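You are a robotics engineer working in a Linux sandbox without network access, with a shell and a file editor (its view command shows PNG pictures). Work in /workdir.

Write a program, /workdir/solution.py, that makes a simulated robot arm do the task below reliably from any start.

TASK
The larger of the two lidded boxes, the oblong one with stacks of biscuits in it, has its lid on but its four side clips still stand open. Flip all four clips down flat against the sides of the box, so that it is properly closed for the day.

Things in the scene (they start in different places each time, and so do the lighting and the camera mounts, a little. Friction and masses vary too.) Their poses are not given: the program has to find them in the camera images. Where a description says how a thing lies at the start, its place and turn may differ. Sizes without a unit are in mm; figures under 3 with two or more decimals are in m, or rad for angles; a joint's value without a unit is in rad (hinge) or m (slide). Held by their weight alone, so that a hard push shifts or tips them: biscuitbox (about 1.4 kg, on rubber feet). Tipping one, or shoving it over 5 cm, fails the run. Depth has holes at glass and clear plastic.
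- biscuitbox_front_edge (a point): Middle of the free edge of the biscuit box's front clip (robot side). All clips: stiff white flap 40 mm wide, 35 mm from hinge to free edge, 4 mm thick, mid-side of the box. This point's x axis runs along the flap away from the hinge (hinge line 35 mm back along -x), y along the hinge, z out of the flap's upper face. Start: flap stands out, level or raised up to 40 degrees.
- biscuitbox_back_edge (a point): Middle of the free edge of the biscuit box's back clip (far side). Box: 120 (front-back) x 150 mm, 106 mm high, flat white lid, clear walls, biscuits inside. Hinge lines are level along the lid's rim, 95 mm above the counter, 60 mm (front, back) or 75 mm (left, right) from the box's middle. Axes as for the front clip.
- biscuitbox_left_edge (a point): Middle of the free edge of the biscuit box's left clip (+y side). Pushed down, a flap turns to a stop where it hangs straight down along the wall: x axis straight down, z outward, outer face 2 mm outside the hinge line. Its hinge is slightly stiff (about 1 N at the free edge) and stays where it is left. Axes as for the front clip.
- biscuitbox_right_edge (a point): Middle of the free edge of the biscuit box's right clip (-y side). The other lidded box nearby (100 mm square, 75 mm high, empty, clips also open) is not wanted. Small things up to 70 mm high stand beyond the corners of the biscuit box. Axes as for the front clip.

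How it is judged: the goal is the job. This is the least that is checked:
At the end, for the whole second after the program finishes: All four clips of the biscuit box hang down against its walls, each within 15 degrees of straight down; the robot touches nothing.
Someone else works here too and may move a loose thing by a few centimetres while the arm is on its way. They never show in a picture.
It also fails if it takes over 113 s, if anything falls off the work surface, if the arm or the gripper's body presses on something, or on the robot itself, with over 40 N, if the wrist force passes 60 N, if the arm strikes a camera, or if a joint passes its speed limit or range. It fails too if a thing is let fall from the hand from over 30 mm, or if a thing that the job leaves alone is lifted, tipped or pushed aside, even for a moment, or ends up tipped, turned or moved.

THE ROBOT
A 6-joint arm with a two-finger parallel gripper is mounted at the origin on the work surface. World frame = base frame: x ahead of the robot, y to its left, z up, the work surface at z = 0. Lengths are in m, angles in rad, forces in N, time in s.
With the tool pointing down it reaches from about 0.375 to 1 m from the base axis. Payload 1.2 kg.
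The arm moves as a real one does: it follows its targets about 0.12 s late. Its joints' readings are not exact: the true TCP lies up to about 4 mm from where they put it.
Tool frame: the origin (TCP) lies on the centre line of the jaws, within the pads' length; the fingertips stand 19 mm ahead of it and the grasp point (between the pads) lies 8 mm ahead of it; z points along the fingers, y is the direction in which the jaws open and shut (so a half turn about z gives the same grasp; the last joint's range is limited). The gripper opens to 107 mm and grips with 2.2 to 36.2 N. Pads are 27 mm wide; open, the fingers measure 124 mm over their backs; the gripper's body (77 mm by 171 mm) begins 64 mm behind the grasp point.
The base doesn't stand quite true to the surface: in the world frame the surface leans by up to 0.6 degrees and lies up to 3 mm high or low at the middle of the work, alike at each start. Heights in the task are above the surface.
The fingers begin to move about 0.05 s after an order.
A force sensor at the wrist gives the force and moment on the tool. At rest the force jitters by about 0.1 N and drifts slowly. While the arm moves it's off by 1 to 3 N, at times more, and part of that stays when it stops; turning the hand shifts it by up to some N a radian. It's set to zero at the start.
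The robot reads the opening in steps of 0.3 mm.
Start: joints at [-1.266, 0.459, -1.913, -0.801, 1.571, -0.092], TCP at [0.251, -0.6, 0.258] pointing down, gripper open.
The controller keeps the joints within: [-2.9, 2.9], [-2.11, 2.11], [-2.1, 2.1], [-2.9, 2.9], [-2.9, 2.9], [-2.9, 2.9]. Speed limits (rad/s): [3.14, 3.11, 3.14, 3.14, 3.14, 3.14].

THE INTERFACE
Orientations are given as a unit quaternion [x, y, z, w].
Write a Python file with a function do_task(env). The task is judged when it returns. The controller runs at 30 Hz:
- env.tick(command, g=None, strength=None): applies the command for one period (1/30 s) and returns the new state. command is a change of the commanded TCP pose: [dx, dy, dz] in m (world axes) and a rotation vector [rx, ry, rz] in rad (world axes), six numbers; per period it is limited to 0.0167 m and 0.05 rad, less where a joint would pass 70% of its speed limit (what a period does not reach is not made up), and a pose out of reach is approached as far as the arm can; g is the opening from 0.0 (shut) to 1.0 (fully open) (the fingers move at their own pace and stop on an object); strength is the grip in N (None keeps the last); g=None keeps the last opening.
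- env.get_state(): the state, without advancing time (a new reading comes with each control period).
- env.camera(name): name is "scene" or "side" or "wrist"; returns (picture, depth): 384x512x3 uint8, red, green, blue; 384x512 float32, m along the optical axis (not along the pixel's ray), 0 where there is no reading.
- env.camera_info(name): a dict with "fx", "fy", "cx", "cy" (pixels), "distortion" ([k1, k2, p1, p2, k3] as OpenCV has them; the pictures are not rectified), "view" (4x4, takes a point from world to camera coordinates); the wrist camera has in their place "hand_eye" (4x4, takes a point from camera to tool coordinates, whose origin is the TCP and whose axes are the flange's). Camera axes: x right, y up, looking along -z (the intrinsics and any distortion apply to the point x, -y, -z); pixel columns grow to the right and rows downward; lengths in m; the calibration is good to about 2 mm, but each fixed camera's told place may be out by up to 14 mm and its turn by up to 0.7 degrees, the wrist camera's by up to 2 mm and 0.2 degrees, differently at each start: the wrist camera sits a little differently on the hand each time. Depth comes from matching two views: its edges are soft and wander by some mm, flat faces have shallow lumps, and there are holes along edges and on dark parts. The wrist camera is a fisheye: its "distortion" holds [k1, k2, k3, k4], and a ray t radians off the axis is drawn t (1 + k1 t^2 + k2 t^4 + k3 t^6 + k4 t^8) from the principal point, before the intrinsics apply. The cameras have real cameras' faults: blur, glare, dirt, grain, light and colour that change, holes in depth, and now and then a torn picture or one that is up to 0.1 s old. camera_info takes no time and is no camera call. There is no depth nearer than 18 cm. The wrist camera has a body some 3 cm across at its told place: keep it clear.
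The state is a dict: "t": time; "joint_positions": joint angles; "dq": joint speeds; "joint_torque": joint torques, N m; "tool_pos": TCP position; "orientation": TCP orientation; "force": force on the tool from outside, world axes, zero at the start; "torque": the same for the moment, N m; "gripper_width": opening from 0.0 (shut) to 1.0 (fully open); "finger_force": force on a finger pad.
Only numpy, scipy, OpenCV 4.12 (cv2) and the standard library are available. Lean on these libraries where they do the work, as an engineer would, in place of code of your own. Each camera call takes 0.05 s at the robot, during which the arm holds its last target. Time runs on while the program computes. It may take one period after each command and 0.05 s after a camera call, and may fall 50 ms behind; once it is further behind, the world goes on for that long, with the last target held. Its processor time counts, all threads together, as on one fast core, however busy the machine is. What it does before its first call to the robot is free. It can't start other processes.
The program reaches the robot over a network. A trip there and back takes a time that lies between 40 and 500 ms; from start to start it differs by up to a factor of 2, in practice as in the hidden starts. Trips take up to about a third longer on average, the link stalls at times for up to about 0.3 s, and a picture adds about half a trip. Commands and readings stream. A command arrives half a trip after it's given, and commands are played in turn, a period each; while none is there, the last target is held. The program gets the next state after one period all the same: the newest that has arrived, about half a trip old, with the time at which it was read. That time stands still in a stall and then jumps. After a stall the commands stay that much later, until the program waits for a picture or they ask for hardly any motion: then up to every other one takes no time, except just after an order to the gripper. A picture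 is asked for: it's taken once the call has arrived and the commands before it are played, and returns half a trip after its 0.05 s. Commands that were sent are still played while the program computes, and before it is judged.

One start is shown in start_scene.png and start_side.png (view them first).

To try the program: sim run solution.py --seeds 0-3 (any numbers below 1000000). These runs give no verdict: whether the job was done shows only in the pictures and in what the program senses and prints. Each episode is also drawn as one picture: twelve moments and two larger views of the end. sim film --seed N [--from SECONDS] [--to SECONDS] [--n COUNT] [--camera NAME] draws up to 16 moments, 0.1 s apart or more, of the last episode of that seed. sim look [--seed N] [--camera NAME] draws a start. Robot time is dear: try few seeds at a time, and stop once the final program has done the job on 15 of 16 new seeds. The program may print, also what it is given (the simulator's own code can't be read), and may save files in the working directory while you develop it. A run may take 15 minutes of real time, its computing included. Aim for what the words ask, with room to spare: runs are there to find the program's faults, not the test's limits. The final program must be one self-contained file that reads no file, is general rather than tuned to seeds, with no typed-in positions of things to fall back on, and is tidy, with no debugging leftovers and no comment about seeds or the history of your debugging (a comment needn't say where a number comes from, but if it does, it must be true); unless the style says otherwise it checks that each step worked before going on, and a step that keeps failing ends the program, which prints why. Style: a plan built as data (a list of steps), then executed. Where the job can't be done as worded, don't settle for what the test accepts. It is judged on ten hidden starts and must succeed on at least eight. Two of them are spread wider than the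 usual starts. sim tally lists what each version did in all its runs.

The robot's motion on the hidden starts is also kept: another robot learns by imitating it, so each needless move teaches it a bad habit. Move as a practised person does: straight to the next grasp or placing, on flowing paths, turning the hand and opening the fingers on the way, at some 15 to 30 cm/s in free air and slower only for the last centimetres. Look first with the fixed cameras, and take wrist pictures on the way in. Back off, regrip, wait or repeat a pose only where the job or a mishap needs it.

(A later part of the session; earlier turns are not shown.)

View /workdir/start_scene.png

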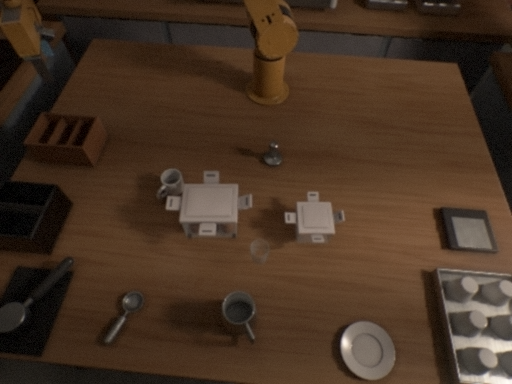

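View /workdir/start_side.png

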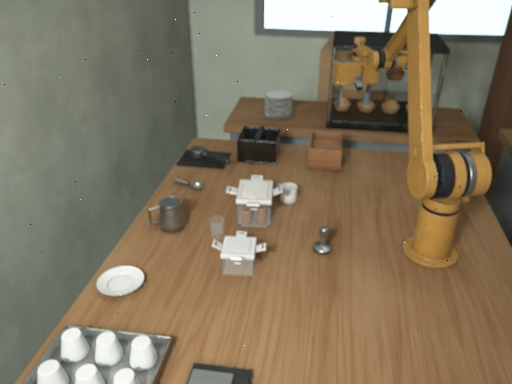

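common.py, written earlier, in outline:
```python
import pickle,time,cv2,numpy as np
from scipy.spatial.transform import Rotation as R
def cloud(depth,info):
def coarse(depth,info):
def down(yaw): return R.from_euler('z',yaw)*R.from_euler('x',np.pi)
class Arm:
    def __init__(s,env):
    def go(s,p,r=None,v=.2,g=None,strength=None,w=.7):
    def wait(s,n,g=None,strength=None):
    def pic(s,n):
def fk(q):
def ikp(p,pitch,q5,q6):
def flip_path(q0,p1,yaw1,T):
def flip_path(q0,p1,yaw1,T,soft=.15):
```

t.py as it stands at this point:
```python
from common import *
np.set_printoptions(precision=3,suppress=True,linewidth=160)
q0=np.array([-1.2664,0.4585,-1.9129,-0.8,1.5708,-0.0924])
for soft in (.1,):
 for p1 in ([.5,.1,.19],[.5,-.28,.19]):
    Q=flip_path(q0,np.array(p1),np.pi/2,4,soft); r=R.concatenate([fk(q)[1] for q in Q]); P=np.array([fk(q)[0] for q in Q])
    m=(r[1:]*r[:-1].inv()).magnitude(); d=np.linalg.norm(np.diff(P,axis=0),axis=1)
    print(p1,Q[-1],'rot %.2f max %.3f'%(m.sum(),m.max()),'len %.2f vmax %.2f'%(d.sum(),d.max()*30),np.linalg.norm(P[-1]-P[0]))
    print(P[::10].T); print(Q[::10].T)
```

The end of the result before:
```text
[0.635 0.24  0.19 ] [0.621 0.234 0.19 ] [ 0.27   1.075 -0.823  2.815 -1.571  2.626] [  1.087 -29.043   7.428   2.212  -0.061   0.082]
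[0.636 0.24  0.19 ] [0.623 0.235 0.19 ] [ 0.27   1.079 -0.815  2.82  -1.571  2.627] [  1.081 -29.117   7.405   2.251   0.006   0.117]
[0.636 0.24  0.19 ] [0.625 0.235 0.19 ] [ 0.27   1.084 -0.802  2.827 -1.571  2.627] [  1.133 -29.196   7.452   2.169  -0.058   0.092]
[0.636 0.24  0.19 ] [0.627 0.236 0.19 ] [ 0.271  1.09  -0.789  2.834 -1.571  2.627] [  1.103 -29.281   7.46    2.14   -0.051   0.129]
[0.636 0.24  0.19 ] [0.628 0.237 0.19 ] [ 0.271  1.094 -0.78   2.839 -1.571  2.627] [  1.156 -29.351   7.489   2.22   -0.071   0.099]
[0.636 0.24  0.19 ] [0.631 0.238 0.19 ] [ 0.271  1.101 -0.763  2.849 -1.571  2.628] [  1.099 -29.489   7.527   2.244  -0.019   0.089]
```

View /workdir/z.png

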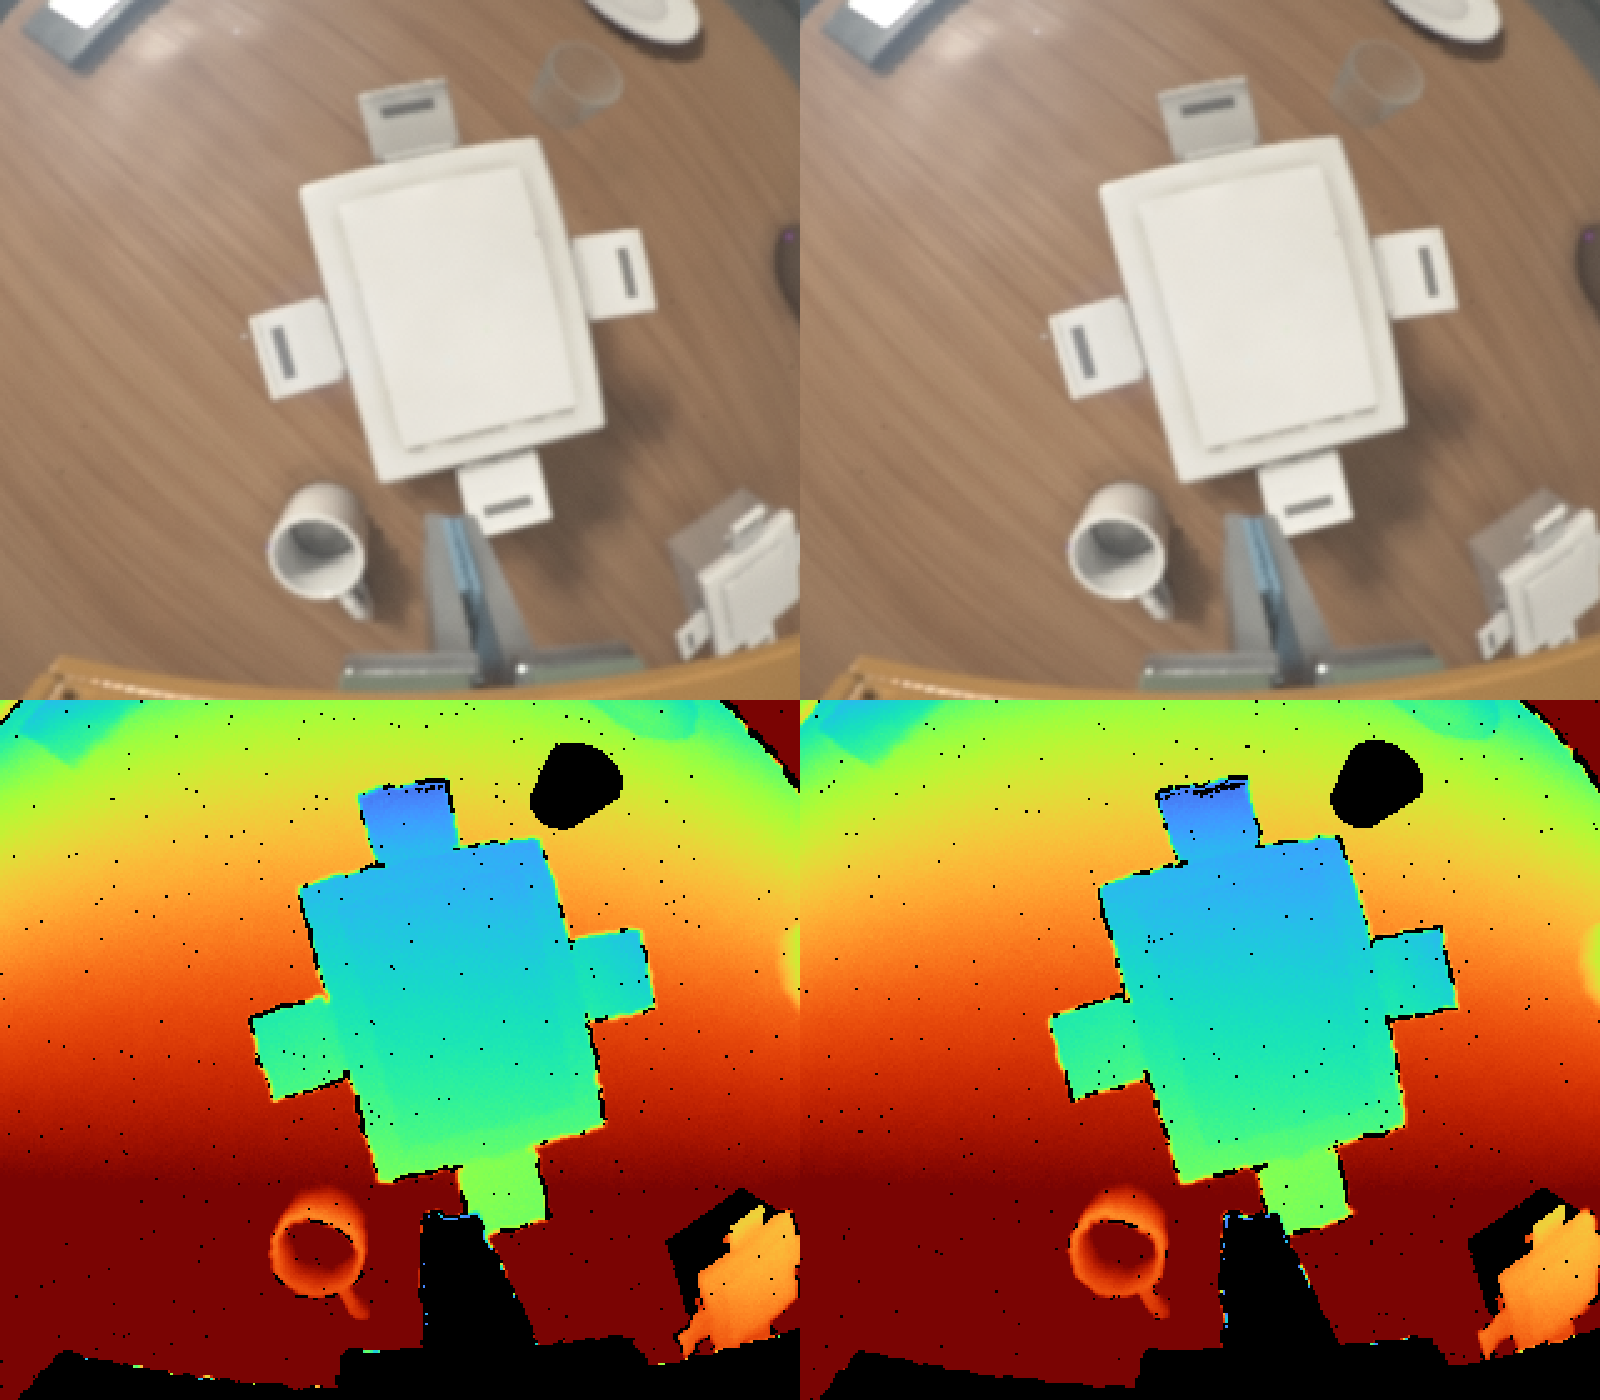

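```bash
cd /workdir; cat > t.py <<'E'
from common import *
np.set_printoptions(precision=4,suppress=True,linewidth=160)
pics,log=pickle.load(open('data/p2.pkl','rb'))
def cam(p):
    i=p['info'];K=np.array([[i['fx'],0,i['cx']],[0,i['fy'],i['cy']],[0,0,1]])
    T=np.eye(4);T[:3,:3]=R.from_quat(p['state']['orientation']).as_matrix();T[:3,3]=p['state']['tool_pos']
    return K,i['distortion'],T@i['hand_eye']@np.diag([1,-1,-1,1])
out=[]
for p in pics[1:4]:
    K,D,T=cam(p); d=p['depth']
    uv=np.stack(np.meshgrid(np.arange(512),np.arange(384)),-1).reshape(-1,1,2).astype(float)
    n=cv2.fisheye.undistortPoints(uv,K,D).reshape(384,512,2)
    P=np.dstack([n*d[...,None],d])@T[:3,:3].T+T[:3,3]
    yaw=-.58; Rz=R.from_euler('z',yaw).as_matrix(); c=np.array([.497,.185,0])
    g=np.arange(-.13,.13,.0004); G=np.dstack(np.meshgrid(g,g)+(np.full((len(g),len(g)),.103),))@Rz.T+c
    px=cv2.fisheye.projectPoints(((G-T[:3,3])@T[:3,:3]).reshape(-1,1,3),np.zeros(3),np.zeros(3),K,D)[0].reshape(len(g),len(g),2).astype(np.float32)
    im=cv2.remap(p['rgb'][...,::-1],px,None,cv2.INTER_LINEAR); z=cv2.remap(P[...,2].astype(np.float32),px,None,cv2.INTER_NEAREST)
    cv2.rectangle(im,(325-150,325-187),(325+150,325+187),(0,0,255))
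    out.append(np.vstack([im,cv2.applyColorMap(np.clip((z-.09)/.03*255,0,255).astype(np.uint8),cv2.COLORMAP_TURBO)]))
    print(z[325,::15]); print(z[220,::15])
cv2.imwrite('z.png',np.hstack(out))
E
python3 t.py
```

View /workdir/z.png

```text
[ 0.0009 -0.0003 -0.0007 -0.0004  0.0013 -0.0011 -0.0013  0.0005  0.1008  0.1002  0.0992  0.0974  0.0962  0.0979  0.1025  0.1035  0.1037  0.1065  0.1061
  0.1069  0.1054  0.1067  0.1068  0.1056  0.1067  0.1065  0.107   0.1068  0.1054  0.1058  0.1064  0.1026  0.1038  0.097   0.0991  0.102   0.1014  0.103
  0.1054  0.3292  0.0007 -0.0002  0.0008  0.0008]
[-0.0013 -0.0027 -0.0013 -0.0024 -0.0002 -0.0005 -0.0011 -0.0019 -0.0009 -0.0014 -0.0021 -0.0009 -0.0009 -0.0004  0.3292  0.1025  0.1026  0.1078  0.1058
  0.1062  0.1072  0.1062  0.106   0.1067  0.1052  0.1061  0.1066  0.1062  0.1061  0.1066  0.1067  0.1027  0.1024  0.0942  0.0002 -0.0013 -0.0004 -0.0014
 -0.001  -0.001   0.0011 -0.0006 -0.0006  0.001 ]
[-0.0012 -0.0003 -0.0009 -0.0013 -0.0006 -0.0002 -0.0022 -0.0004  0.1003  0.1003  0.101   0.0997  0.0978  0.0982  0.1031  0.1027  0.1033  0.1052  0.1063
  0.1061  0.1065  0.1047  0.1074  0.1051  0.106   0.1065  0.1069  0.1065  0.1051  0.1078  0.1067  0.1034  0.1041  0.0988  0.0999  0.1014  0.1031  0.1048
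  0.1044  0.3283  0.      0.0001  0.0014  0.001 ]
[-0.0016 -0.0014 -0.0021  0.0002 -0.0007 -0.0011 -0.0014 -0.0009 -0.0019 -0.0017 -0.0016 -0.0011 -0.0019  0.0001  0.3283  0.1034  0.1034  0.105   0.1057
  0.1062  0.1049  0.1052  0.1071  0.1049  0.1065  0.1061  0.1071  0.1073  0.1056  0.1056  0.1058  0.1044  0.1036  0.3283 -0.0004 -0.0009 -0.0007  0.0008
 -0.0003  0.0001  0.3283  0.0006  0.0001  0.0015]
[-0.0004 -0.0015 -0.001  -0.0013 -0.0011 -0.0006 -0.0014  0.0064  0.098   0.1004  0.0999  0.0979  0.0972  0.097   0.102   0.1042  0.1046  0.1054  0.1057
  0.1069  0.1065  0.1072  0.1062  0.1064  0.1113  0.3282  0.3282  0.3282  0.3282  0.3282  0.3282  0.1039  0.1038  0.0991  0.0986  0.1013  0.1025  0.104
  0.1045  0.0769  0.0013  0.0004 -0.0006 -0.0004]
[-0.0007 -0.0017 -0.0033 -0.0034  0.0003 -0.0023 -0.0009 -0.0023 -0.0002 -0.0008  0.0052  0.0078  0.0114  0.006   0.0074  0.1041  0.1037  0.1068  0.1064
  0.1056  0.1072  0.1058  0.1064  0.1093  0.3282  0.3282  0.3282  0.3282  0.3282  0.3282  0.3282  0.3282  0.3282  0.0926  0.0001 -0.0004 -0.0003 -0.0007
  0.001   0.001  -0.0001  0.0011 -0.0001 -0.0006]
```

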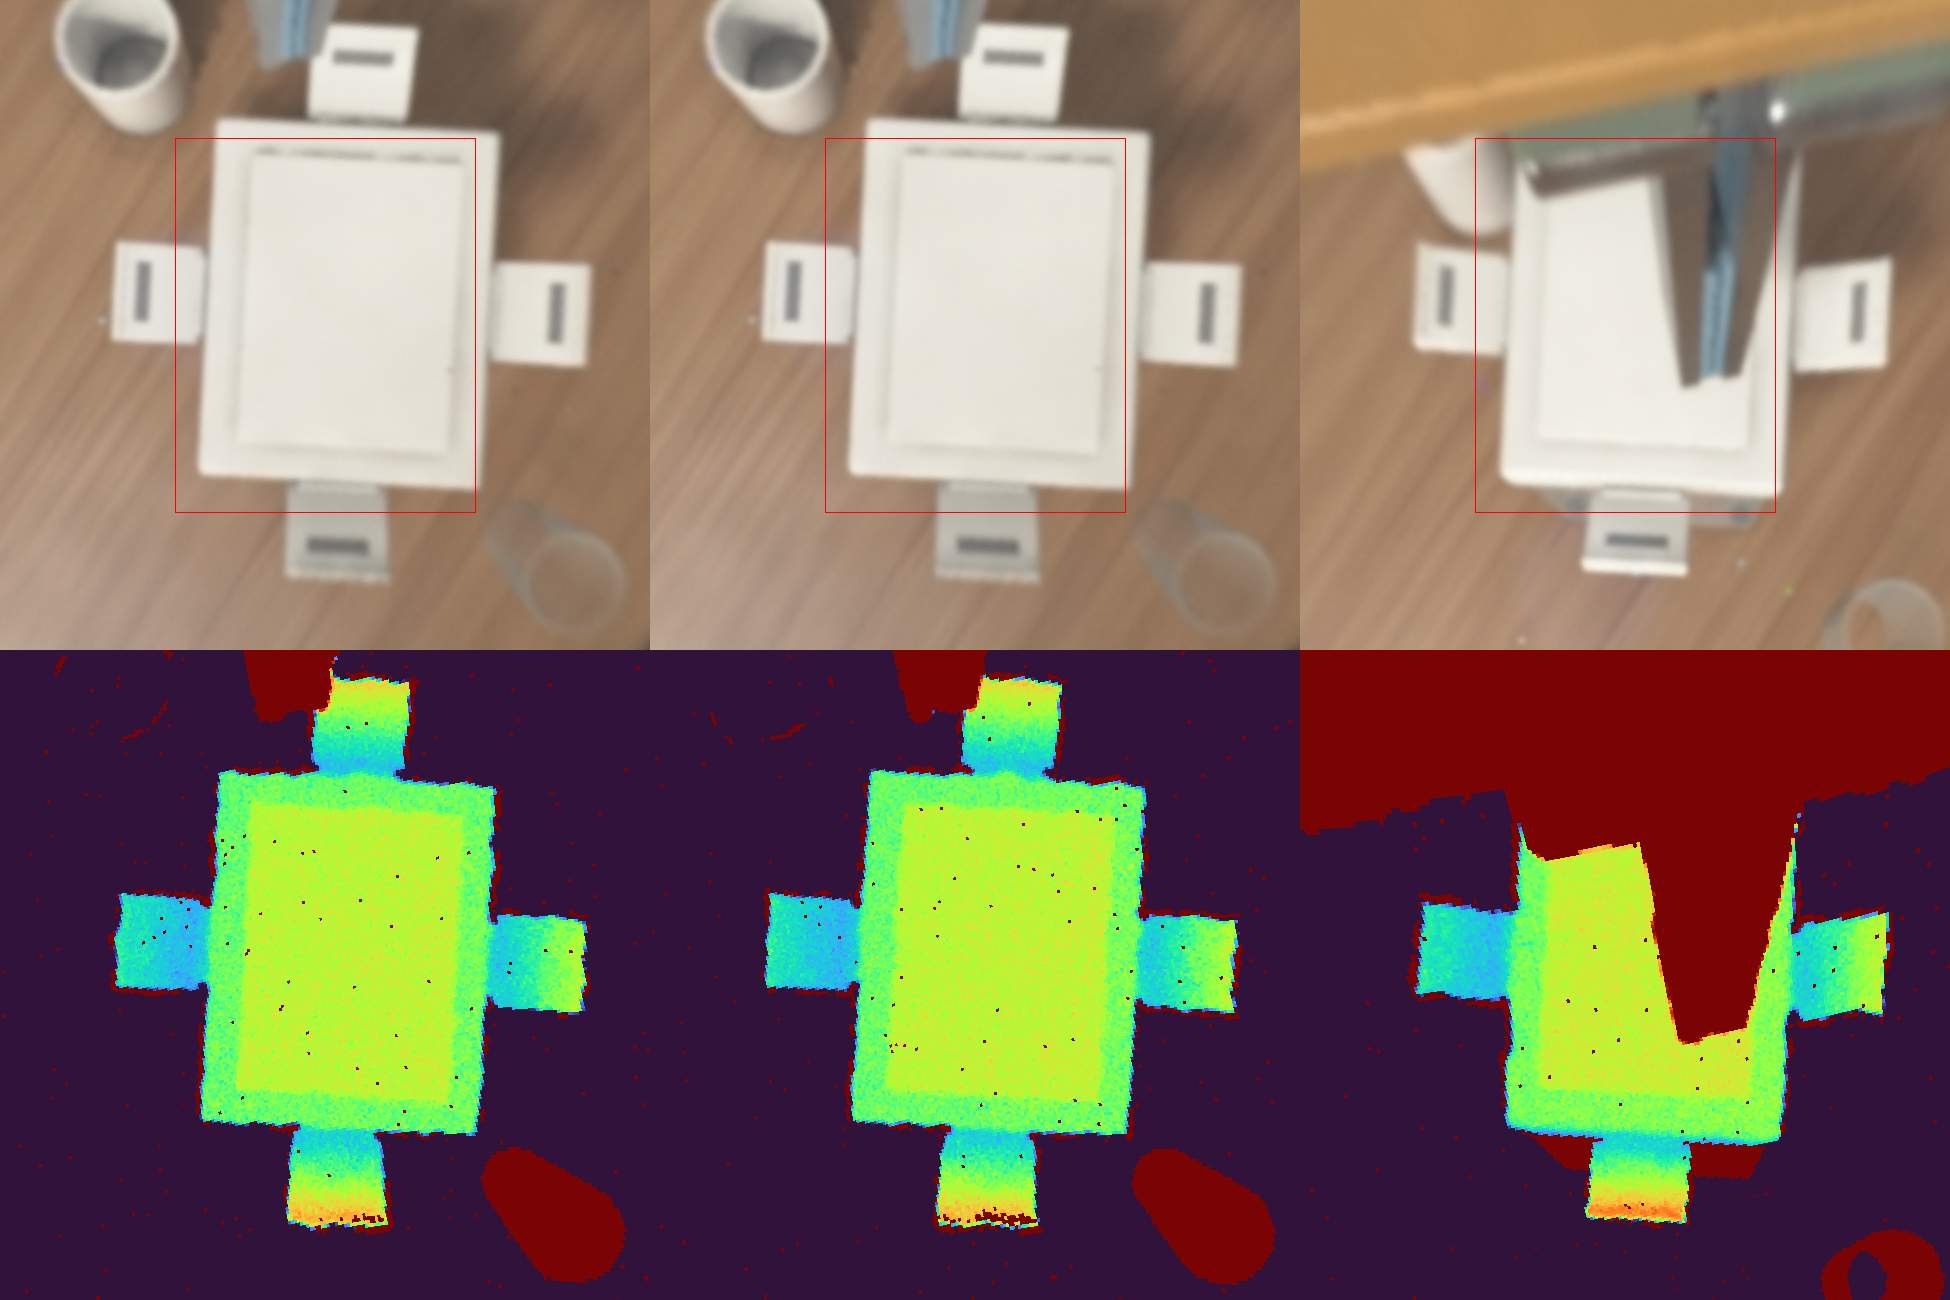

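```bash
cd /workdir; cat > percep.py <<'E'
import cv2, numpy as np
from scipy.optimize import least_squares
from scipy.spatial.transform import Rotation
HINGE_Z=.095; RIM_Z=.103; HINGE_HALF=np.array([.06,.075]); LID_HALF=HINGE_HALF-.004
def turn(a): return np.array([[np.cos(a),-np.sin(a)],[np.sin(a),np.cos(a)]])
def rays(info):
    K=np.array([[info['fx'],0,info['cx']],[0,info['fy'],info['cy']],[0,0,1]])
    uv=np.dstack(np.meshgrid(np.arange(512.),np.arange(384.))).reshape(-1,1,2)
    und=cv2.fisheye.undistortPoints if 'hand_eye' in info else cv2.undistortPoints
    n=und(uv,K,np.asarray(info['distortion'],float)).reshape(384,512,2)
    return np.dstack([n[...,0],-n[...,1],-np.ones((384,512))])
def view(depth,info,state):
    if 'hand_eye' in info:
        T=np.eye(4);T[:3,:3]=Rotation.from_quat(state['orientation']).as_matrix();T[:3,3]=state['tool_pos'];T=T@info['hand_eye']
    else: T=np.linalg.inv(info['view'])
    d=rays(info)@T[:3,:3].T
    P=T[:3,3]+d*depth[...,None]
    ok=(depth>0)&(P[...,0]>.25)&(P[...,0]<.85)&(abs(P[...,1])<.45)
    S=P[ok][::7]; A=np.c_[S[:,:2],np.ones(len(S))]; c=np.array([0,0,np.median(S[:,2])])
    for tol in (.02,.01,.006):
        m=abs(S[:,2]-A@c)<tol; c=np.linalg.lstsq(A[m],S[m,2],rcond=None)[0]
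    H=np.where(ok,P[...,2]-P[...,:2]@c[:2]-c[2],np.nan)
    return T[:3,3],d,P,H,c
def find(eye,d,P,H,c):
    cell=.004; lo=np.array([.25,-.45]); shape=(150,225)
    top=abs(H-.104)<.012
    ij=((P[top][:,:2]-lo)/cell).astype(int); g=np.zeros(shape,np.float32); g[ij[:,0],ij[:,1]]=1
    g=cv2.morphologyEx(g,cv2.MORPH_CLOSE,np.ones((3,3)))
    G=np.dstack(np.meshgrid(*[np.arange(-30,31)*cell]*2,indexing='ij')); best=(-9,)
    for yaw in np.radians(np.arange(-90,90,5)):
        L=abs(G@turn(yaw)); out=(L-LID_HALF).max(2); ins=out<0; ring=(out>.004)&(out<.028)&(L.min(2)>.026)
        t=(ins/ins.sum()-ring/ring.sum()).astype(np.float32)
        _,s,_,(j,i)=cv2.minMaxLoc(cv2.matchTemplate(g,t,cv2.TM_CCORR))
        if s>best[0]: best=(s,lo+(np.array([i,j])+30.5)*cell,yaw)
    s,xy,yaw=best
    inner=top&((abs((P[...,:2]-xy)@turn(yaw))-LID_HALF).max(2)<-.022)
    zt=np.median(P[inner][:,2])
    m=cv2.morphologyEx(top.astype(np.uint8),cv2.MORPH_CLOSE,np.ones((3,3)))
    e=np.vstack(cv2.findContours(m,cv2.RETR_EXTERNAL,cv2.CHAIN_APPROX_NONE)[0])[:,0]
    r=d[e[:,1],e[:,0]]; E=(eye+r*((zt-.003-eye[2])/r[:,2:]))[:,:2]
    x=np.r_[xy,yaw,0]
    off=lambda x,E:(abs((E-x[:2])@turn(x[2]))-LID_HALF).max(1)-x[3]
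    for gate in (.012,.006):
        F=E[(abs(off(x,E))<gate)&(abs((E-x[:2])@turn(x[2])).min(1)>.026)]
        x=least_squares(off,x,args=(F,),loss='soft_l1',f_scale=.001,x_scale=[1,1,15,1]).x
    return x,zt,s,np.median(abs(off(x,F))),len(F),np.median(H[inner])
E
cat > t.py <<'E'
from percep import *
import pickle,glob,time
np.set_printoptions(precision=4,suppress=True,linewidth=160)
for f in sorted(glob.glob('data/p0*')):
    d=pickle.load(open(f,'rb'))
    for n in ('scene','side'):
      t=time.time()
      try: print(n,*find(*view(d[n][1],d[n+'_info'],None)),time.time()-t)
      except Exception as e: print(e)
for f in ('p1','p2'):
  for p in pickle.load(open(f'data/{f}.pkl','rb'))[0][:4]:
    print(p['name'],*find(*view(p['depth'],p['info'],p['state'])))
E
python3 t.py
```

```text
scene [ 0.4992  0.1845 -0.5181 -0.0006] 0.10096293377226495 0.9639861583709717 0.0016982297056763328 91 0.10666584964648487 0.0778656005859375
side [ 0.5163  0.1986 -0.5303 -0.0006] 0.09892810227575133 0.9585182666778564 0.0014273560647881552 60 0.10659630140553115 0.06258845329284668
scene [ 0.5122 -0.195  -0.246  -0.0009] 0.10271425779884769 0.9797375202178955 0.0009520138351156154 93 0.10660033665480026 0.07129836082458496
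side [ 0.5004 -0.1704 -0.1697 -0.0045] 0.123776437062871 0.8656747341156006 0.0017151774618862367 36 0.10642863030478325 0.06484436988830566
scene [ 0.5479  0.1246 -0.6641 -0.0012] 0.11711730151433397 0.9833659529685974 0.0010619775860150754 90 0.10609166605585357 0.062166452407836914
side [ 0.553   0.1307 -0.6533  0.0025] 0.09386263390731786 0.9235668182373047 0.0015787233877792616 57 0.10602719535125375 0.05961298942565918
scene [ 0.5561 -0.1309  0.1868 -0.0013] 0.10362377075733709 0.9804438352584839 0.0015031526625028553 106 0.10549296616863697 0.06154227256774902
side [ 0.5409 -0.1263  0.2029 -0.0063] 0.10554477268548923 0.8673619031906128 0.0010974989480247235 32 0.10547263604426135 0.059655189514160156
scene [ 0.4992  0.1845 -0.5181 -0.0006] 0.10096293377226495 0.9639861583709717 0.0016982297056763328 91 0.10666584964648487
wrist [ 0.5009  0.1699 -0.5185 -0.0001] 0.10609050606399129 0.9750414490699768 0.0007801192882718185 120 0.10656853061862498
wrist [ 0.5022  0.171  -0.5151 -0.0007] 0.10686542940023291 0.6667019128799438 0.001115001943464812 133 0.1065633433665738
wrist [ 0.5299  0.1533 -0.0495 -0.0102] 0.10441579793891642 0.5063339471817017 0.0019293556995402753 59 0.10412737173993732
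scene [ 0.4992  0.1845 -0.5181 -0.0006] 0.10096293377226495 0.9639861583709717 0.0016982297056763328 91 0.10666584964648487
wrist [ 0.4997  0.1726 -0.5276 -0.0012] 0.10616386131785316 0.9968652129173279 0.000432739970585478 234 0.10654432945875753
wrist [ 0.4998  0.1726 -0.5277 -0.0012] 0.10627783234322055 0.9905955791473389 0.00033301836386338737 233 0.10657833610028529
wrist [ 0.5014  0.207  -1.0278 -0.0028] 0.10618151963641784 0.7069863080978394 0.002153631423974002 102 0.10614089536796878
```

```bash
cd /workdir; cat common.py percep.py > probe3.py; cat >> probe3.py <<'E'
def do_task(env):
    np.set_printoptions(precision=2,suppress=True,linewidth=160)
    a=Arm(env); pics=[a.pic('scene')]; p=pics[0]
    x=find(*view(p['depth'],p['info'],None))[0]; c,yaw=x[:2],x[2]
    n=turn(yaw)[:,1]
    Q=flip_path(env.get_state()['joint_positions'],np.r_[c-.095*n,.19],yaw+np.pi/2,4.7)
    for q in Q[1:]:
        p,r=fk(q); env.tick(np.r_[p-a.p,(r*a.r.inv()).as_rotvec()],0.);a.p,a.r=p,r
    a.wait(6); pics.append(a.pic('wrist')); p=pics[-1]
    a.p=p['state']['tool_pos'].copy(); a.r=R.from_quat(p['state']['orientation'])
    x2,zt,*rest=find(*view(p['depth'],p['info'],p['state'])); print(x*1000,x2*1000,zt*1000,rest)
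    c,yaw=x2[:2],x2[2]; zh=zt-.011
    for k,(nl,half,g,st) in enumerate([((0,-1),.0135,0,None),((-1,0),.0085,0,20.),((0,1),.0135,0,None),((1,0),.0085+.0107,.2,4.)]):
        n=turn(yaw)@nl; hh=HINGE_HALF@np.abs(nl)
        W=lambda d,z:np.r_[c+n*(hh+half+d),zh+z+.019]
        a.go(W(.02,.035),down(yaw+np.pi/2),g=g,strength=st)
        i0=len(a.log)
        a.go(W(.022,.0),v=.08)
        for th in (.5,.9,1.2): a.go(W(.023*np.cos(th),-.023*np.sin(th)),v=.04)
        a.go(W(.006,-.022)); a.wait(12); f0=env.get_state()['force']
        for i in range(110):
            s=env.tick(np.r_[-n*.0001,0,0,0,0]); a.p=a.p-np.r_[n*.0001,0]; a.log.append((a.p,s))
            if (s['force']-f0)[:2]@n>4.5: break
        a.wait(14)
        a.go(a.p+np.r_[n*.012,0]); a.go(W(.015,.04))
        print('flap',k)
        for cp,s in a.log[i0::4]:
            print('%.2f cmd %.1f d %.1f z %.1f fn %.1f fz %.1f w %.1f'%(s['t'],1e3*((cp[:2]-c)@n-hh-half),1e3*((s['tool_pos'][:2]-c)@n-hh-half),1e3*(s['tool_pos'][2]-.019-zh),s['force'][:2]@n,s['force'][2],s['gripper_width']*107))
    a.go(np.r_[c-.095*turn(yaw)[:,1],.19],g=0); a.wait(6); pics.append(a.pic('wrist')); p=pics[-1]
    print(find(*view(p['depth'],p['info'],p['state']))[0]*1000)
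    pics+=[a.pic('scene'),a.pic('side')]
    pickle.dump((pics,a.log),open('data/p3.pkl','wb'))
E
sim run probe3.py --seeds 3
```

```text
seed 3: ran (34.4 s, 0.19 s of it while the program computed)
  peaks (forces smoothed over 0.04 s; joint_speed as a share of its limit): {'wrist_N': 7.4, 'joint_speed': 0.37}
  printed:
    [ 512.18 -194.96 -245.95   -0.88] [ 504.51 -198.   -245.2    -1.42] 106.56958883575362 [0.9843260049819946, np.float64(0.00031085725424459705), 243, np.float64(0.10662677105717264)]
    flap 0
    6.35 cmd 20.0 d 2.1 z 75.6 fn 0.1 fz -0.2 w 0.3
    6.47 cmd 20.4 d 2.2 z 75.5 fn 0.2 fz 0.1 w 0.3
    6.62 cmd 21.0 d 7.9 z 63.6 fn -0.7 fz 1.3 w 0.3
    6.76 cmd 21.6 d 18.3 z 38.4 fn -0.3 fz -1.2 w 0.3
    6.88 cmd 22.0 d 20.7 z 31.4 fn 0.5 fz -0.7 w 0.3
    7.00 cmd 21.7 d 21.0 z 27.2 fn 0.3 fz 0.2 w 0.3
    7.17 cmd 20.7 d 21.5 z 13.9 fn 2.7 fz 1.3 w 0.3
    7.25 cmd 20.2 d 21.8 z 6.9 fn 1.6 fz 0.9 w 0.3
    7.40 cmd 17.7 d 21.9 z -0.5 fn 1.3 fz 0.7 w 0.3
    7.57 cmd 14.5 d 21.7 z -3.9 fn 0.4 fz 1.3 w 0.3
    7.70 cmd 12.4 d 20.7 z -8.5 fn -0.1 fz 1.6 w 0.3
    7.81 cmd 8.6 d 20.2 z -11.2 fn 0.7 fz 1.6 w 0.3
    7.96 cmd 7.6 d 18.3 z -14.2 fn 0.9 fz 1.8 w 0.3
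    8.10 cmd 6.1 d 14.9 z -18.1 fn 0.6 fz 1.6 w 0.3
    8.21 cmd 6.0 d 13.1 z -19.5 fn 1.6 fz 1.1 w 0.3
    8.37 cmd 6.0 d 9.1 z -21.7 fn 1.4 fz 1.7 w 0.3
    8.50 cmd 6.0 d 7.3 z -22.3 fn 1.4 fz 1.3 w 0.3
    8.61 cmd 5.7 d 6.4 z -22.6 fn 1.2 fz 1.0 w 0.3
    8.76 cmd 5.3 d 6.2 z -22.7 fn 1.2 fz 1.0 w 0.3
    8.88 cmd 4.9 d 6.2 z -22.7 fn 1.3 fz 1.0 w 0.3
    9.00 cmd 4.5 d 6.1 z -22.7 fn 1.3 fz 1.0 w 0.3
    9.17 cmd 4.1 d 5.7 z -22.8 fn 1.3 fz 1.3 w 0.3
    9.28 cmd 3.7 d 5.4 z -22.9 fn 1.5 fz 1.2 w 0.3
    9.39 cmd 3.3 d 5.0 z -23.0 fn 1.6 fz 1.1 w 0.3
    9.51 cmd 2.9 d 4.6 z -23.0 fn 1.6 fz 0.8 w 0.3
    9.69 cmd 2.5 d 4.1 z -23.0 fn 1.9 fz -0.7 w 0.3
    9.83 cmd 2.1 d 3.7 z -23.0 fn 2.1 fz -1.6 w 0.3
    9.97 cmd 1.7 d 3.3 z -22.9 fn 2.2 fz -1.9 w 0.3
    10.10 cmd 1.3 d 2.9 z -22.7 fn 1.8 fz -1.9 w 0.3
    10.20 cmd 0.9 d 2.7 z -22.7 fn 2.3 fz -2.1 w 0.3
    10.34 cmd 0.5 d 2.6 z -22.7 fn 4.3 fz -2.5 w 0.3
    10.47 cmd 0.1 d 2.5 z -22.7 fn 6.0 fz -2.7 w 0.3
    10.60 cmd 0.1 d 2.4 z -22.7 fn 5.6 fz -2.8 w 0.3
    10.76 cmd 0.1 d 1.9 z -22.7 fn 5.8 fz -2.9 w 0.3
    10.88 cmd 0.1 d 1.5 z -22.7 fn 5.8 fz -2.6 w 0.3
    11.00 cmd 2.0 d 1.2 z -22.7 fn 5.6 fz -2.7 w 0.3
    11.08 cmd 10.2 d 1.2 z -22.7 fn 5.7 fz -2.7 w 0.3
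    11.28 cmd 12.3 d 1.2 z -22.7 fn 5.7 fz -2.7 w 0.3
    11.43 cmd 13.4 d 1.2 z -22.7 fn 5.7 fz -2.7 w 0.3
    11.53 cmd 14.6 d 1.9 z -22.0 fn -0.4 fz -0.0 w 0.3
    flap 1
    12.60 cmd 20.0 d -28.7 z 36.3 fn 0.2 fz -0.1 w 0.3
    12.68 cmd 20.4 d -17.8 z 36.0 fn 0.2 fz 0.0 w 0.3
    12.84 cmd 21.0 d 4.2 z 35.2 fn 0.9 fz -0.3 w 0.3
    12.99 cmd 21.6 d 17.1 z 34.8 fn 0.5 fz -0.1 w 0.3
    13.12 cmd 22.0 d 19.7 z 33.8 fn 0.5 fz 0.4 w 0.3
    13.25 cmd 21.7 d 20.0 z 28.0 fn 0.8 fz -0.2 w 0.3
    13.40 cmd 20.7 d 21.1 z 15.2 fn 0.8 fz 0.4 w 0.3
    13.53 cmd 20.2 d 21.9 z 4.6 fn 0.8 fz -1.5 w 0.3
    13.67 cmd 17.7 d 22.3 z -0.5 fn 0.1 fz 1.1 w 0.3
    13.78 cmd 14.5 d 22.1 z -2.2 fn 2.0 fz 2.2 w 0.3
    13.93 cmd 12.4 d 21.0 z -8.3 fn 0.0 fz 1.8 w 0.3
    14.06 cmd 8.6 d 20.4 z -11.8 fn 1.0 fz 1.8 w 0.3
    14.19 cmd 7.6 d 18.2 z -14.4 fn 2.0 fz 0.3 w 0.3
    14.32 cmd 6.1 d 14.9 z -18.3 fn 0.5 fz 1.4 w 0.3
    14.47 cmd 6.0 d 12.1 z -20.0 fn 2.1 fz 0.0 w 0.3
    14.57 cmd 6.0 d 9.2 z -21.7 fn 1.1 fz 1.3 w 0.3
    14.73 cmd 6.0 d 7.6 z -22.4 fn 2.1 fz -0.1 w 0.3
    14.86 cmd 5.7 d 6.4 z -22.7 fn 1.6 fz -0.3 w 0.3
    15.00 cmd 5.3 d 6.2 z -22.7 fn 1.9 fz -0.8 w 0.3
    15.13 cmd 4.9 d 6.2 z -22.7 fn 1.9 fz -1.1 w 0.3
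    15.26 cmd 4.5 d 6.1 z -22.7 fn 2.2 fz -1.6 w 0.3
    15.39 cmd 4.1 d 5.7 z -22.6 fn 1.9 fz -1.8 w 0.3
    15.53 cmd 3.7 d 5.4 z -22.6 fn 1.8 fz -1.9 w 0.3
    15.66 cmd 3.3 d 5.0 z -22.6 fn 1.6 fz -1.6 w 0.3
    15.78 cmd 2.9 d 4.6 z -22.6 fn 1.5 fz -1.8 w 0.3
    15.93 cmd 2.5 d 4.2 z -22.6 fn 1.7 fz -1.7 w 0.3
    16.07 cmd 2.1 d 4.0 z -22.6 fn 3.4 fz -2.0 w 0.3
    16.18 cmd 1.7 d 4.0 z -22.6 fn 4.7 fz -1.8 w 0.3
    16.29 cmd 1.3 d 3.9 z -22.5 fn 6.0 fz -1.1 w 0.3
    16.44 cmd 1.0 d 3.8 z -22.4 fn 7.0 fz -0.4 w 0.3
    16.57 cmd 1.0 d 3.5 z -22.3 fn 6.1 fz -1.0 w 0.3
    16.73 cmd 1.0 d 2.8 z -22.4 fn 6.6 fz -1.0 w 0.3
    16.87 cmd 1.0 d 2.4 z -22.4 fn 6.8 fz -1.1 w 0.3
    16.99 cmd 4.8 d 2.2 z -22.4 fn 6.7 fz -0.9 w 0.3
    17.12 cmd 12.5 d 2.2 z -22.4 fn 6.7 fz -0.9 w 0.3
    17.27 cmd 13.3 d 2.2 z -22.4 fn 6.7 fz -1.0 w 0.3
    17.38 cmd 14.1 d 2.4 z -22.6 fn 5.1 fz -1.2 w 0.3
    17.53 cmd 14.9 d 7.9 z -23.3 fn 0.6 fz -0.8 w 0.3
    flap 2
    18.52 cmd 20.0 d -40.4 z 36.8 fn -0.4 fz 1.0 w 0.3
    18.64 cmd 20.4 d -18.0 z 35.5 fn -0.0 fz 0.1 w 0.3
    18.80 cmd 21.0 d 6.4 z 34.0 fn 0.1 fz -0.4 w 0.3
    18.90 cmd 21.6 d 16.4 z 33.2 fn 0.5 fz -0.4 w 0.3
    19.06 cmd 22.0 d 20.2 z 32.6 fn -0.6 fz 0.2 w 0.3
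    19.19 cmd 21.7 d 20.2 z 26.6 fn -0.7 fz 0.1 w 0.3
    19.32 cmd 20.7 d 20.3 z 15.7 fn -0.7 fz -0.8 w 0.3
    19.46 cmd 20.2 d 21.5 z 4.3 fn 0.7 fz 0.5 w 0.3
    19.58 cmd 17.7 d 21.8 z -0.5 fn 0.2 fz 1.1 w 0.3
    19.71 cmd 14.5 d 21.7 z -2.6 fn -0.4 fz 1.5 w 0.3
    19.87 cmd 12.4 d 20.6 z -8.5 fn -0.8 fz 1.7 w 0.3
    19.94 cmd 8.6 d 20.2 z -10.9 fn -0.9 fz 1.7 w 0.3
    20.13 cmd 7.6 d 17.5 z -15.0 fn 0.5 fz 0.8 w 0.3
    20.27 cmd 6.1 d 14.4 z -18.4 fn -0.2 fz 1.4 w 0.3
    20.40 cmd 6.0 d 11.8 z -20.1 fn 0.7 fz 0.3 w 0.3
    20.53 cmd 6.0 d 8.5 z -21.9 fn 0.3 fz 1.5 w 0.3
    20.67 cmd 6.0 d 6.9 z -22.4 fn 0.6 fz 0.7 w 0.3
    20.80 cmd 5.7 d 6.0 z -22.6 fn 0.8 fz 0.3 w 0.3
    20.89 cmd 5.3 d 6.0 z -22.6 fn 0.8 fz 0.3 w 0.3
    21.07 cmd 4.9 d 5.9 z -22.6 fn 0.9 fz 0.1 w 0.3
    21.16 cmd 4.5 d 5.9 z -22.6 fn 1.0 fz 0.2 w 0.3
    21.29 cmd 4.1 d 5.7 z -22.6 fn 1.0 fz -0.3 w 0.3
    21.44 cmd 3.7 d 5.2 z -22.7 fn 1.4 fz -1.1 w 0.3
    21.58 cmd 3.3 d 4.8 z -22.8 fn 1.3 fz -1.2 w 0.3
    21.72 cmd 2.9 d 4.4 z -22.8 fn 1.3 fz -1.2 w 0.3
    21.83 cmd 2.5 d 4.0 z -22.8 fn 1.3 fz -1.3 w 0.3
    21.95 cmd 2.1 d 3.6 z -22.8 fn 1.3 fz -1.4 w 0.3
    22.11 cmd 1.7 d 3.1 z -22.8 fn 1.3 fz -1.9 w 0.3
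    22.23 cmd 1.3 d 2.7 z -22.8 fn 1.3 fz -1.6 w 0.3
    22.39 cmd 0.9 d 2.3 z -22.8 fn 1.5 fz -1.8 w 0.3
    22.52 cmd 0.5 d 1.9 z -22.8 fn 2.0 fz -2.2 w 0.3
    22.66 cmd 0.1 d 1.9 z -22.8 fn 3.9 fz -1.7 w 0.3
    22.79 cmd -0.2 d 1.8 z -22.8 fn 5.7 fz -0.9 w 0.3
    22.93 cmd -0.2 d 1.8 z -22.8 fn 6.9 fz -0.3 w 0.3
    23.07 cmd -0.2 d 1.5 z -22.8 fn 6.5 fz -0.2 w 0.3
    23.19 cmd -0.2 d 1.1 z -22.8 fn 6.3 fz -0.6 w 0.3
    23.31 cmd 3.6 d 0.9 z -22.8 fn 6.3 fz -0.5 w 0.3
    23.45 cmd 11.3 d 0.9 z -22.8 fn 6.3 fz -0.5 w 0.3
    23.59 cmd 12.2 d 0.9 z -22.8 fn 6.3 fz -0.5 w 0.3
    23.73 cmd 13.6 d 0.9 z -22.8 fn 3.1 fz -1.3 w 0.3
    23.83 cmd 14.8 d 3.8 z -22.8 fn 0.3 fz -0.2 w 0.3
    flap 3
    24.86 cmd 20.0 d -36.0 z 37.2 fn 0.1 fz -0.5 w 21.4
    25.02 cmd 20.4 d -10.3 z 35.5 fn 0.6 fz 0.5 w 21.4
    25.12 cmd 21.0 d 2.8 z 34.1 fn 0.4 fz -1.2 w 21.4
    25.27 cmd 21.6 d 14.5 z 33.2 fn 0.6 fz -0.3 w 21.4
    25.42 cmd 22.0 d 19.4 z 32.2 fn -0.3 fz -0.1 w 21.4
    25.52 cmd 21.7 d 20.0 z 30.0 fn -0.1 fz 0.4 w 21.4
    25.70 cmd 20.7 d 21.2 z 16.8 fn 0.2 fz 1.4 w 21.4
    25.79 cmd 20.2 d 21.5 z 8.8 fn 0.9 fz 2.3 w 21.4
    25.91 cmd 17.7 d 21.8 z 1.3 fn 1.7 fz 1.5 w 21.4
    26.07 cmd 14.5 d 21.7 z -2.2 fn 0.7 fz 0.9 w 21.4
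    26.22 cmd 12.4 d 20.7 z -7.3 fn 0.2 fz 1.0 w 21.4
    26.37 cmd 8.6 d 19.5 z -11.8 fn -0.1 fz 1.5 w 21.4
    26.49 cmd 7.6 d 17.3 z -15.5 fn -0.3 fz 1.7 w 21.4
    26.63 cmd 6.1 d 14.3 z -18.8 fn 0.2 fz 1.4 w 21.4
    26.74 cmd 6.0 d 12.5 z -20.0 fn 0.5 fz 1.6 w 21.4
    26.90 cmd 6.0 d 8.8 z -21.7 fn 0.9 fz 0.6 w 21.4
    27.01 cmd 6.0 d 7.7 z -22.1 fn 1.1 fz 1.1 w 21.4
    27.12 cmd 5.7 d 6.4 z -22.5 fn 0.8 fz 0.7 w 21.4
    27.30 cmd 5.3 d 6.0 z -22.6 fn 0.9 fz 0.3 w 21.4
    27.38 cmd 4.9 d 6.0 z -22.6 fn 1.1 fz 0.3 w 21.4
    27.53 cmd 4.5 d 6.0 z -22.6 fn 1.0 fz 0.1 w 21.4
    27.69 cmd 4.1 d 5.6 z -22.7 fn 1.2 fz 0.0 w 21.4
    27.83 cmd 3.7 d 5.2 z -22.8 fn 1.3 fz -0.8 w 21.4
    27.97 cmd 3.3 d 4.8 z -22.8 fn 1.7 fz -1.0 w 21.4
    28.09 cmd 2.9 d 4.4 z -22.8 fn 1.4 fz -1.4 w 21.4
    28.23 cmd 2.5 d 4.0 z -22.7 fn 1.5 fz -1.8 w 21.4
    28.36 cmd 2.1 d 3.6 z -22.7 fn 1.3 fz -1.5 w 21.4
    28.47 cmd 1.7 d 3.3 z -22.7 fn 2.0 fz -1.8 w 21.4
    28.62 cmd 1.3 d 3.2 z -22.6 fn 4.3 fz -2.0 w 21.4
    28.76 cmd 1.0 d 3.1 z -22.5 fn 5.8 fz -1.3 w 21.4
    28.88 cmd 1.0 d 2.9 z -22.3 fn 6.5 fz -0.9 w 21.4
    29.03 cmd 1.0 d 2.7 z -22.1 fn 7.4 fz 0.1 w 21.4
    29.15 cmd 1.0 d 2.2 z -22.2 fn 5.8 fz -1.0 w 21.4
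    29.28 cmd 4.8 d 1.8 z -22.3 fn 5.9 fz -0.8 w 21.4
    29.41 cmd 12.5 d 1.8 z -22.2 fn 6.0 fz -0.7 w 21.4
    29.56 cmd 13.3 d 1.8 z -22.3 fn 6.1 fz -0.9 w 21.4
    29.68 cmd 14.1 d 1.9 z -22.2 fn 2.9 fz -3.7 w 21.4
    29.82 cmd 14.9 d 6.0 z -20.7 fn -0.3 fz -0.6 w 21.4
    [ 504.71 -197.5  -242.68   -1.4 ]
seed 3 drawn, picture: /workdir/pics/film_7_3.png
1 run
```

View /workdir/pics/film_7_3.png

```bash
cd /workdir; python3 -c "
from common import *
pics,log=pickle.load(open('data/p3.pkl','rb'))
I=[p['rgb'][...,::-1] for p in pics[1:3]]
D=[cv2.applyColorMap(np.clip((p['depth']-.15)/.2*255,0,255).astype(np.uint8),cv2.COLORMAP_TURBO)*(p['depth']>0)[...,None].astype(np.uint8) for p in pics[1:3]]
cv2.imwrite('z.png',cv2.resize(np.vstack([np.hstack([i[10:290,100:420] for i in I]),np.hstack([i[10:290,100:420] for i in D])]),None,fx=2.5,fy=2.5,interpolation=cv2.INTER_NEAREST))
"
```

View /workdir/z.png

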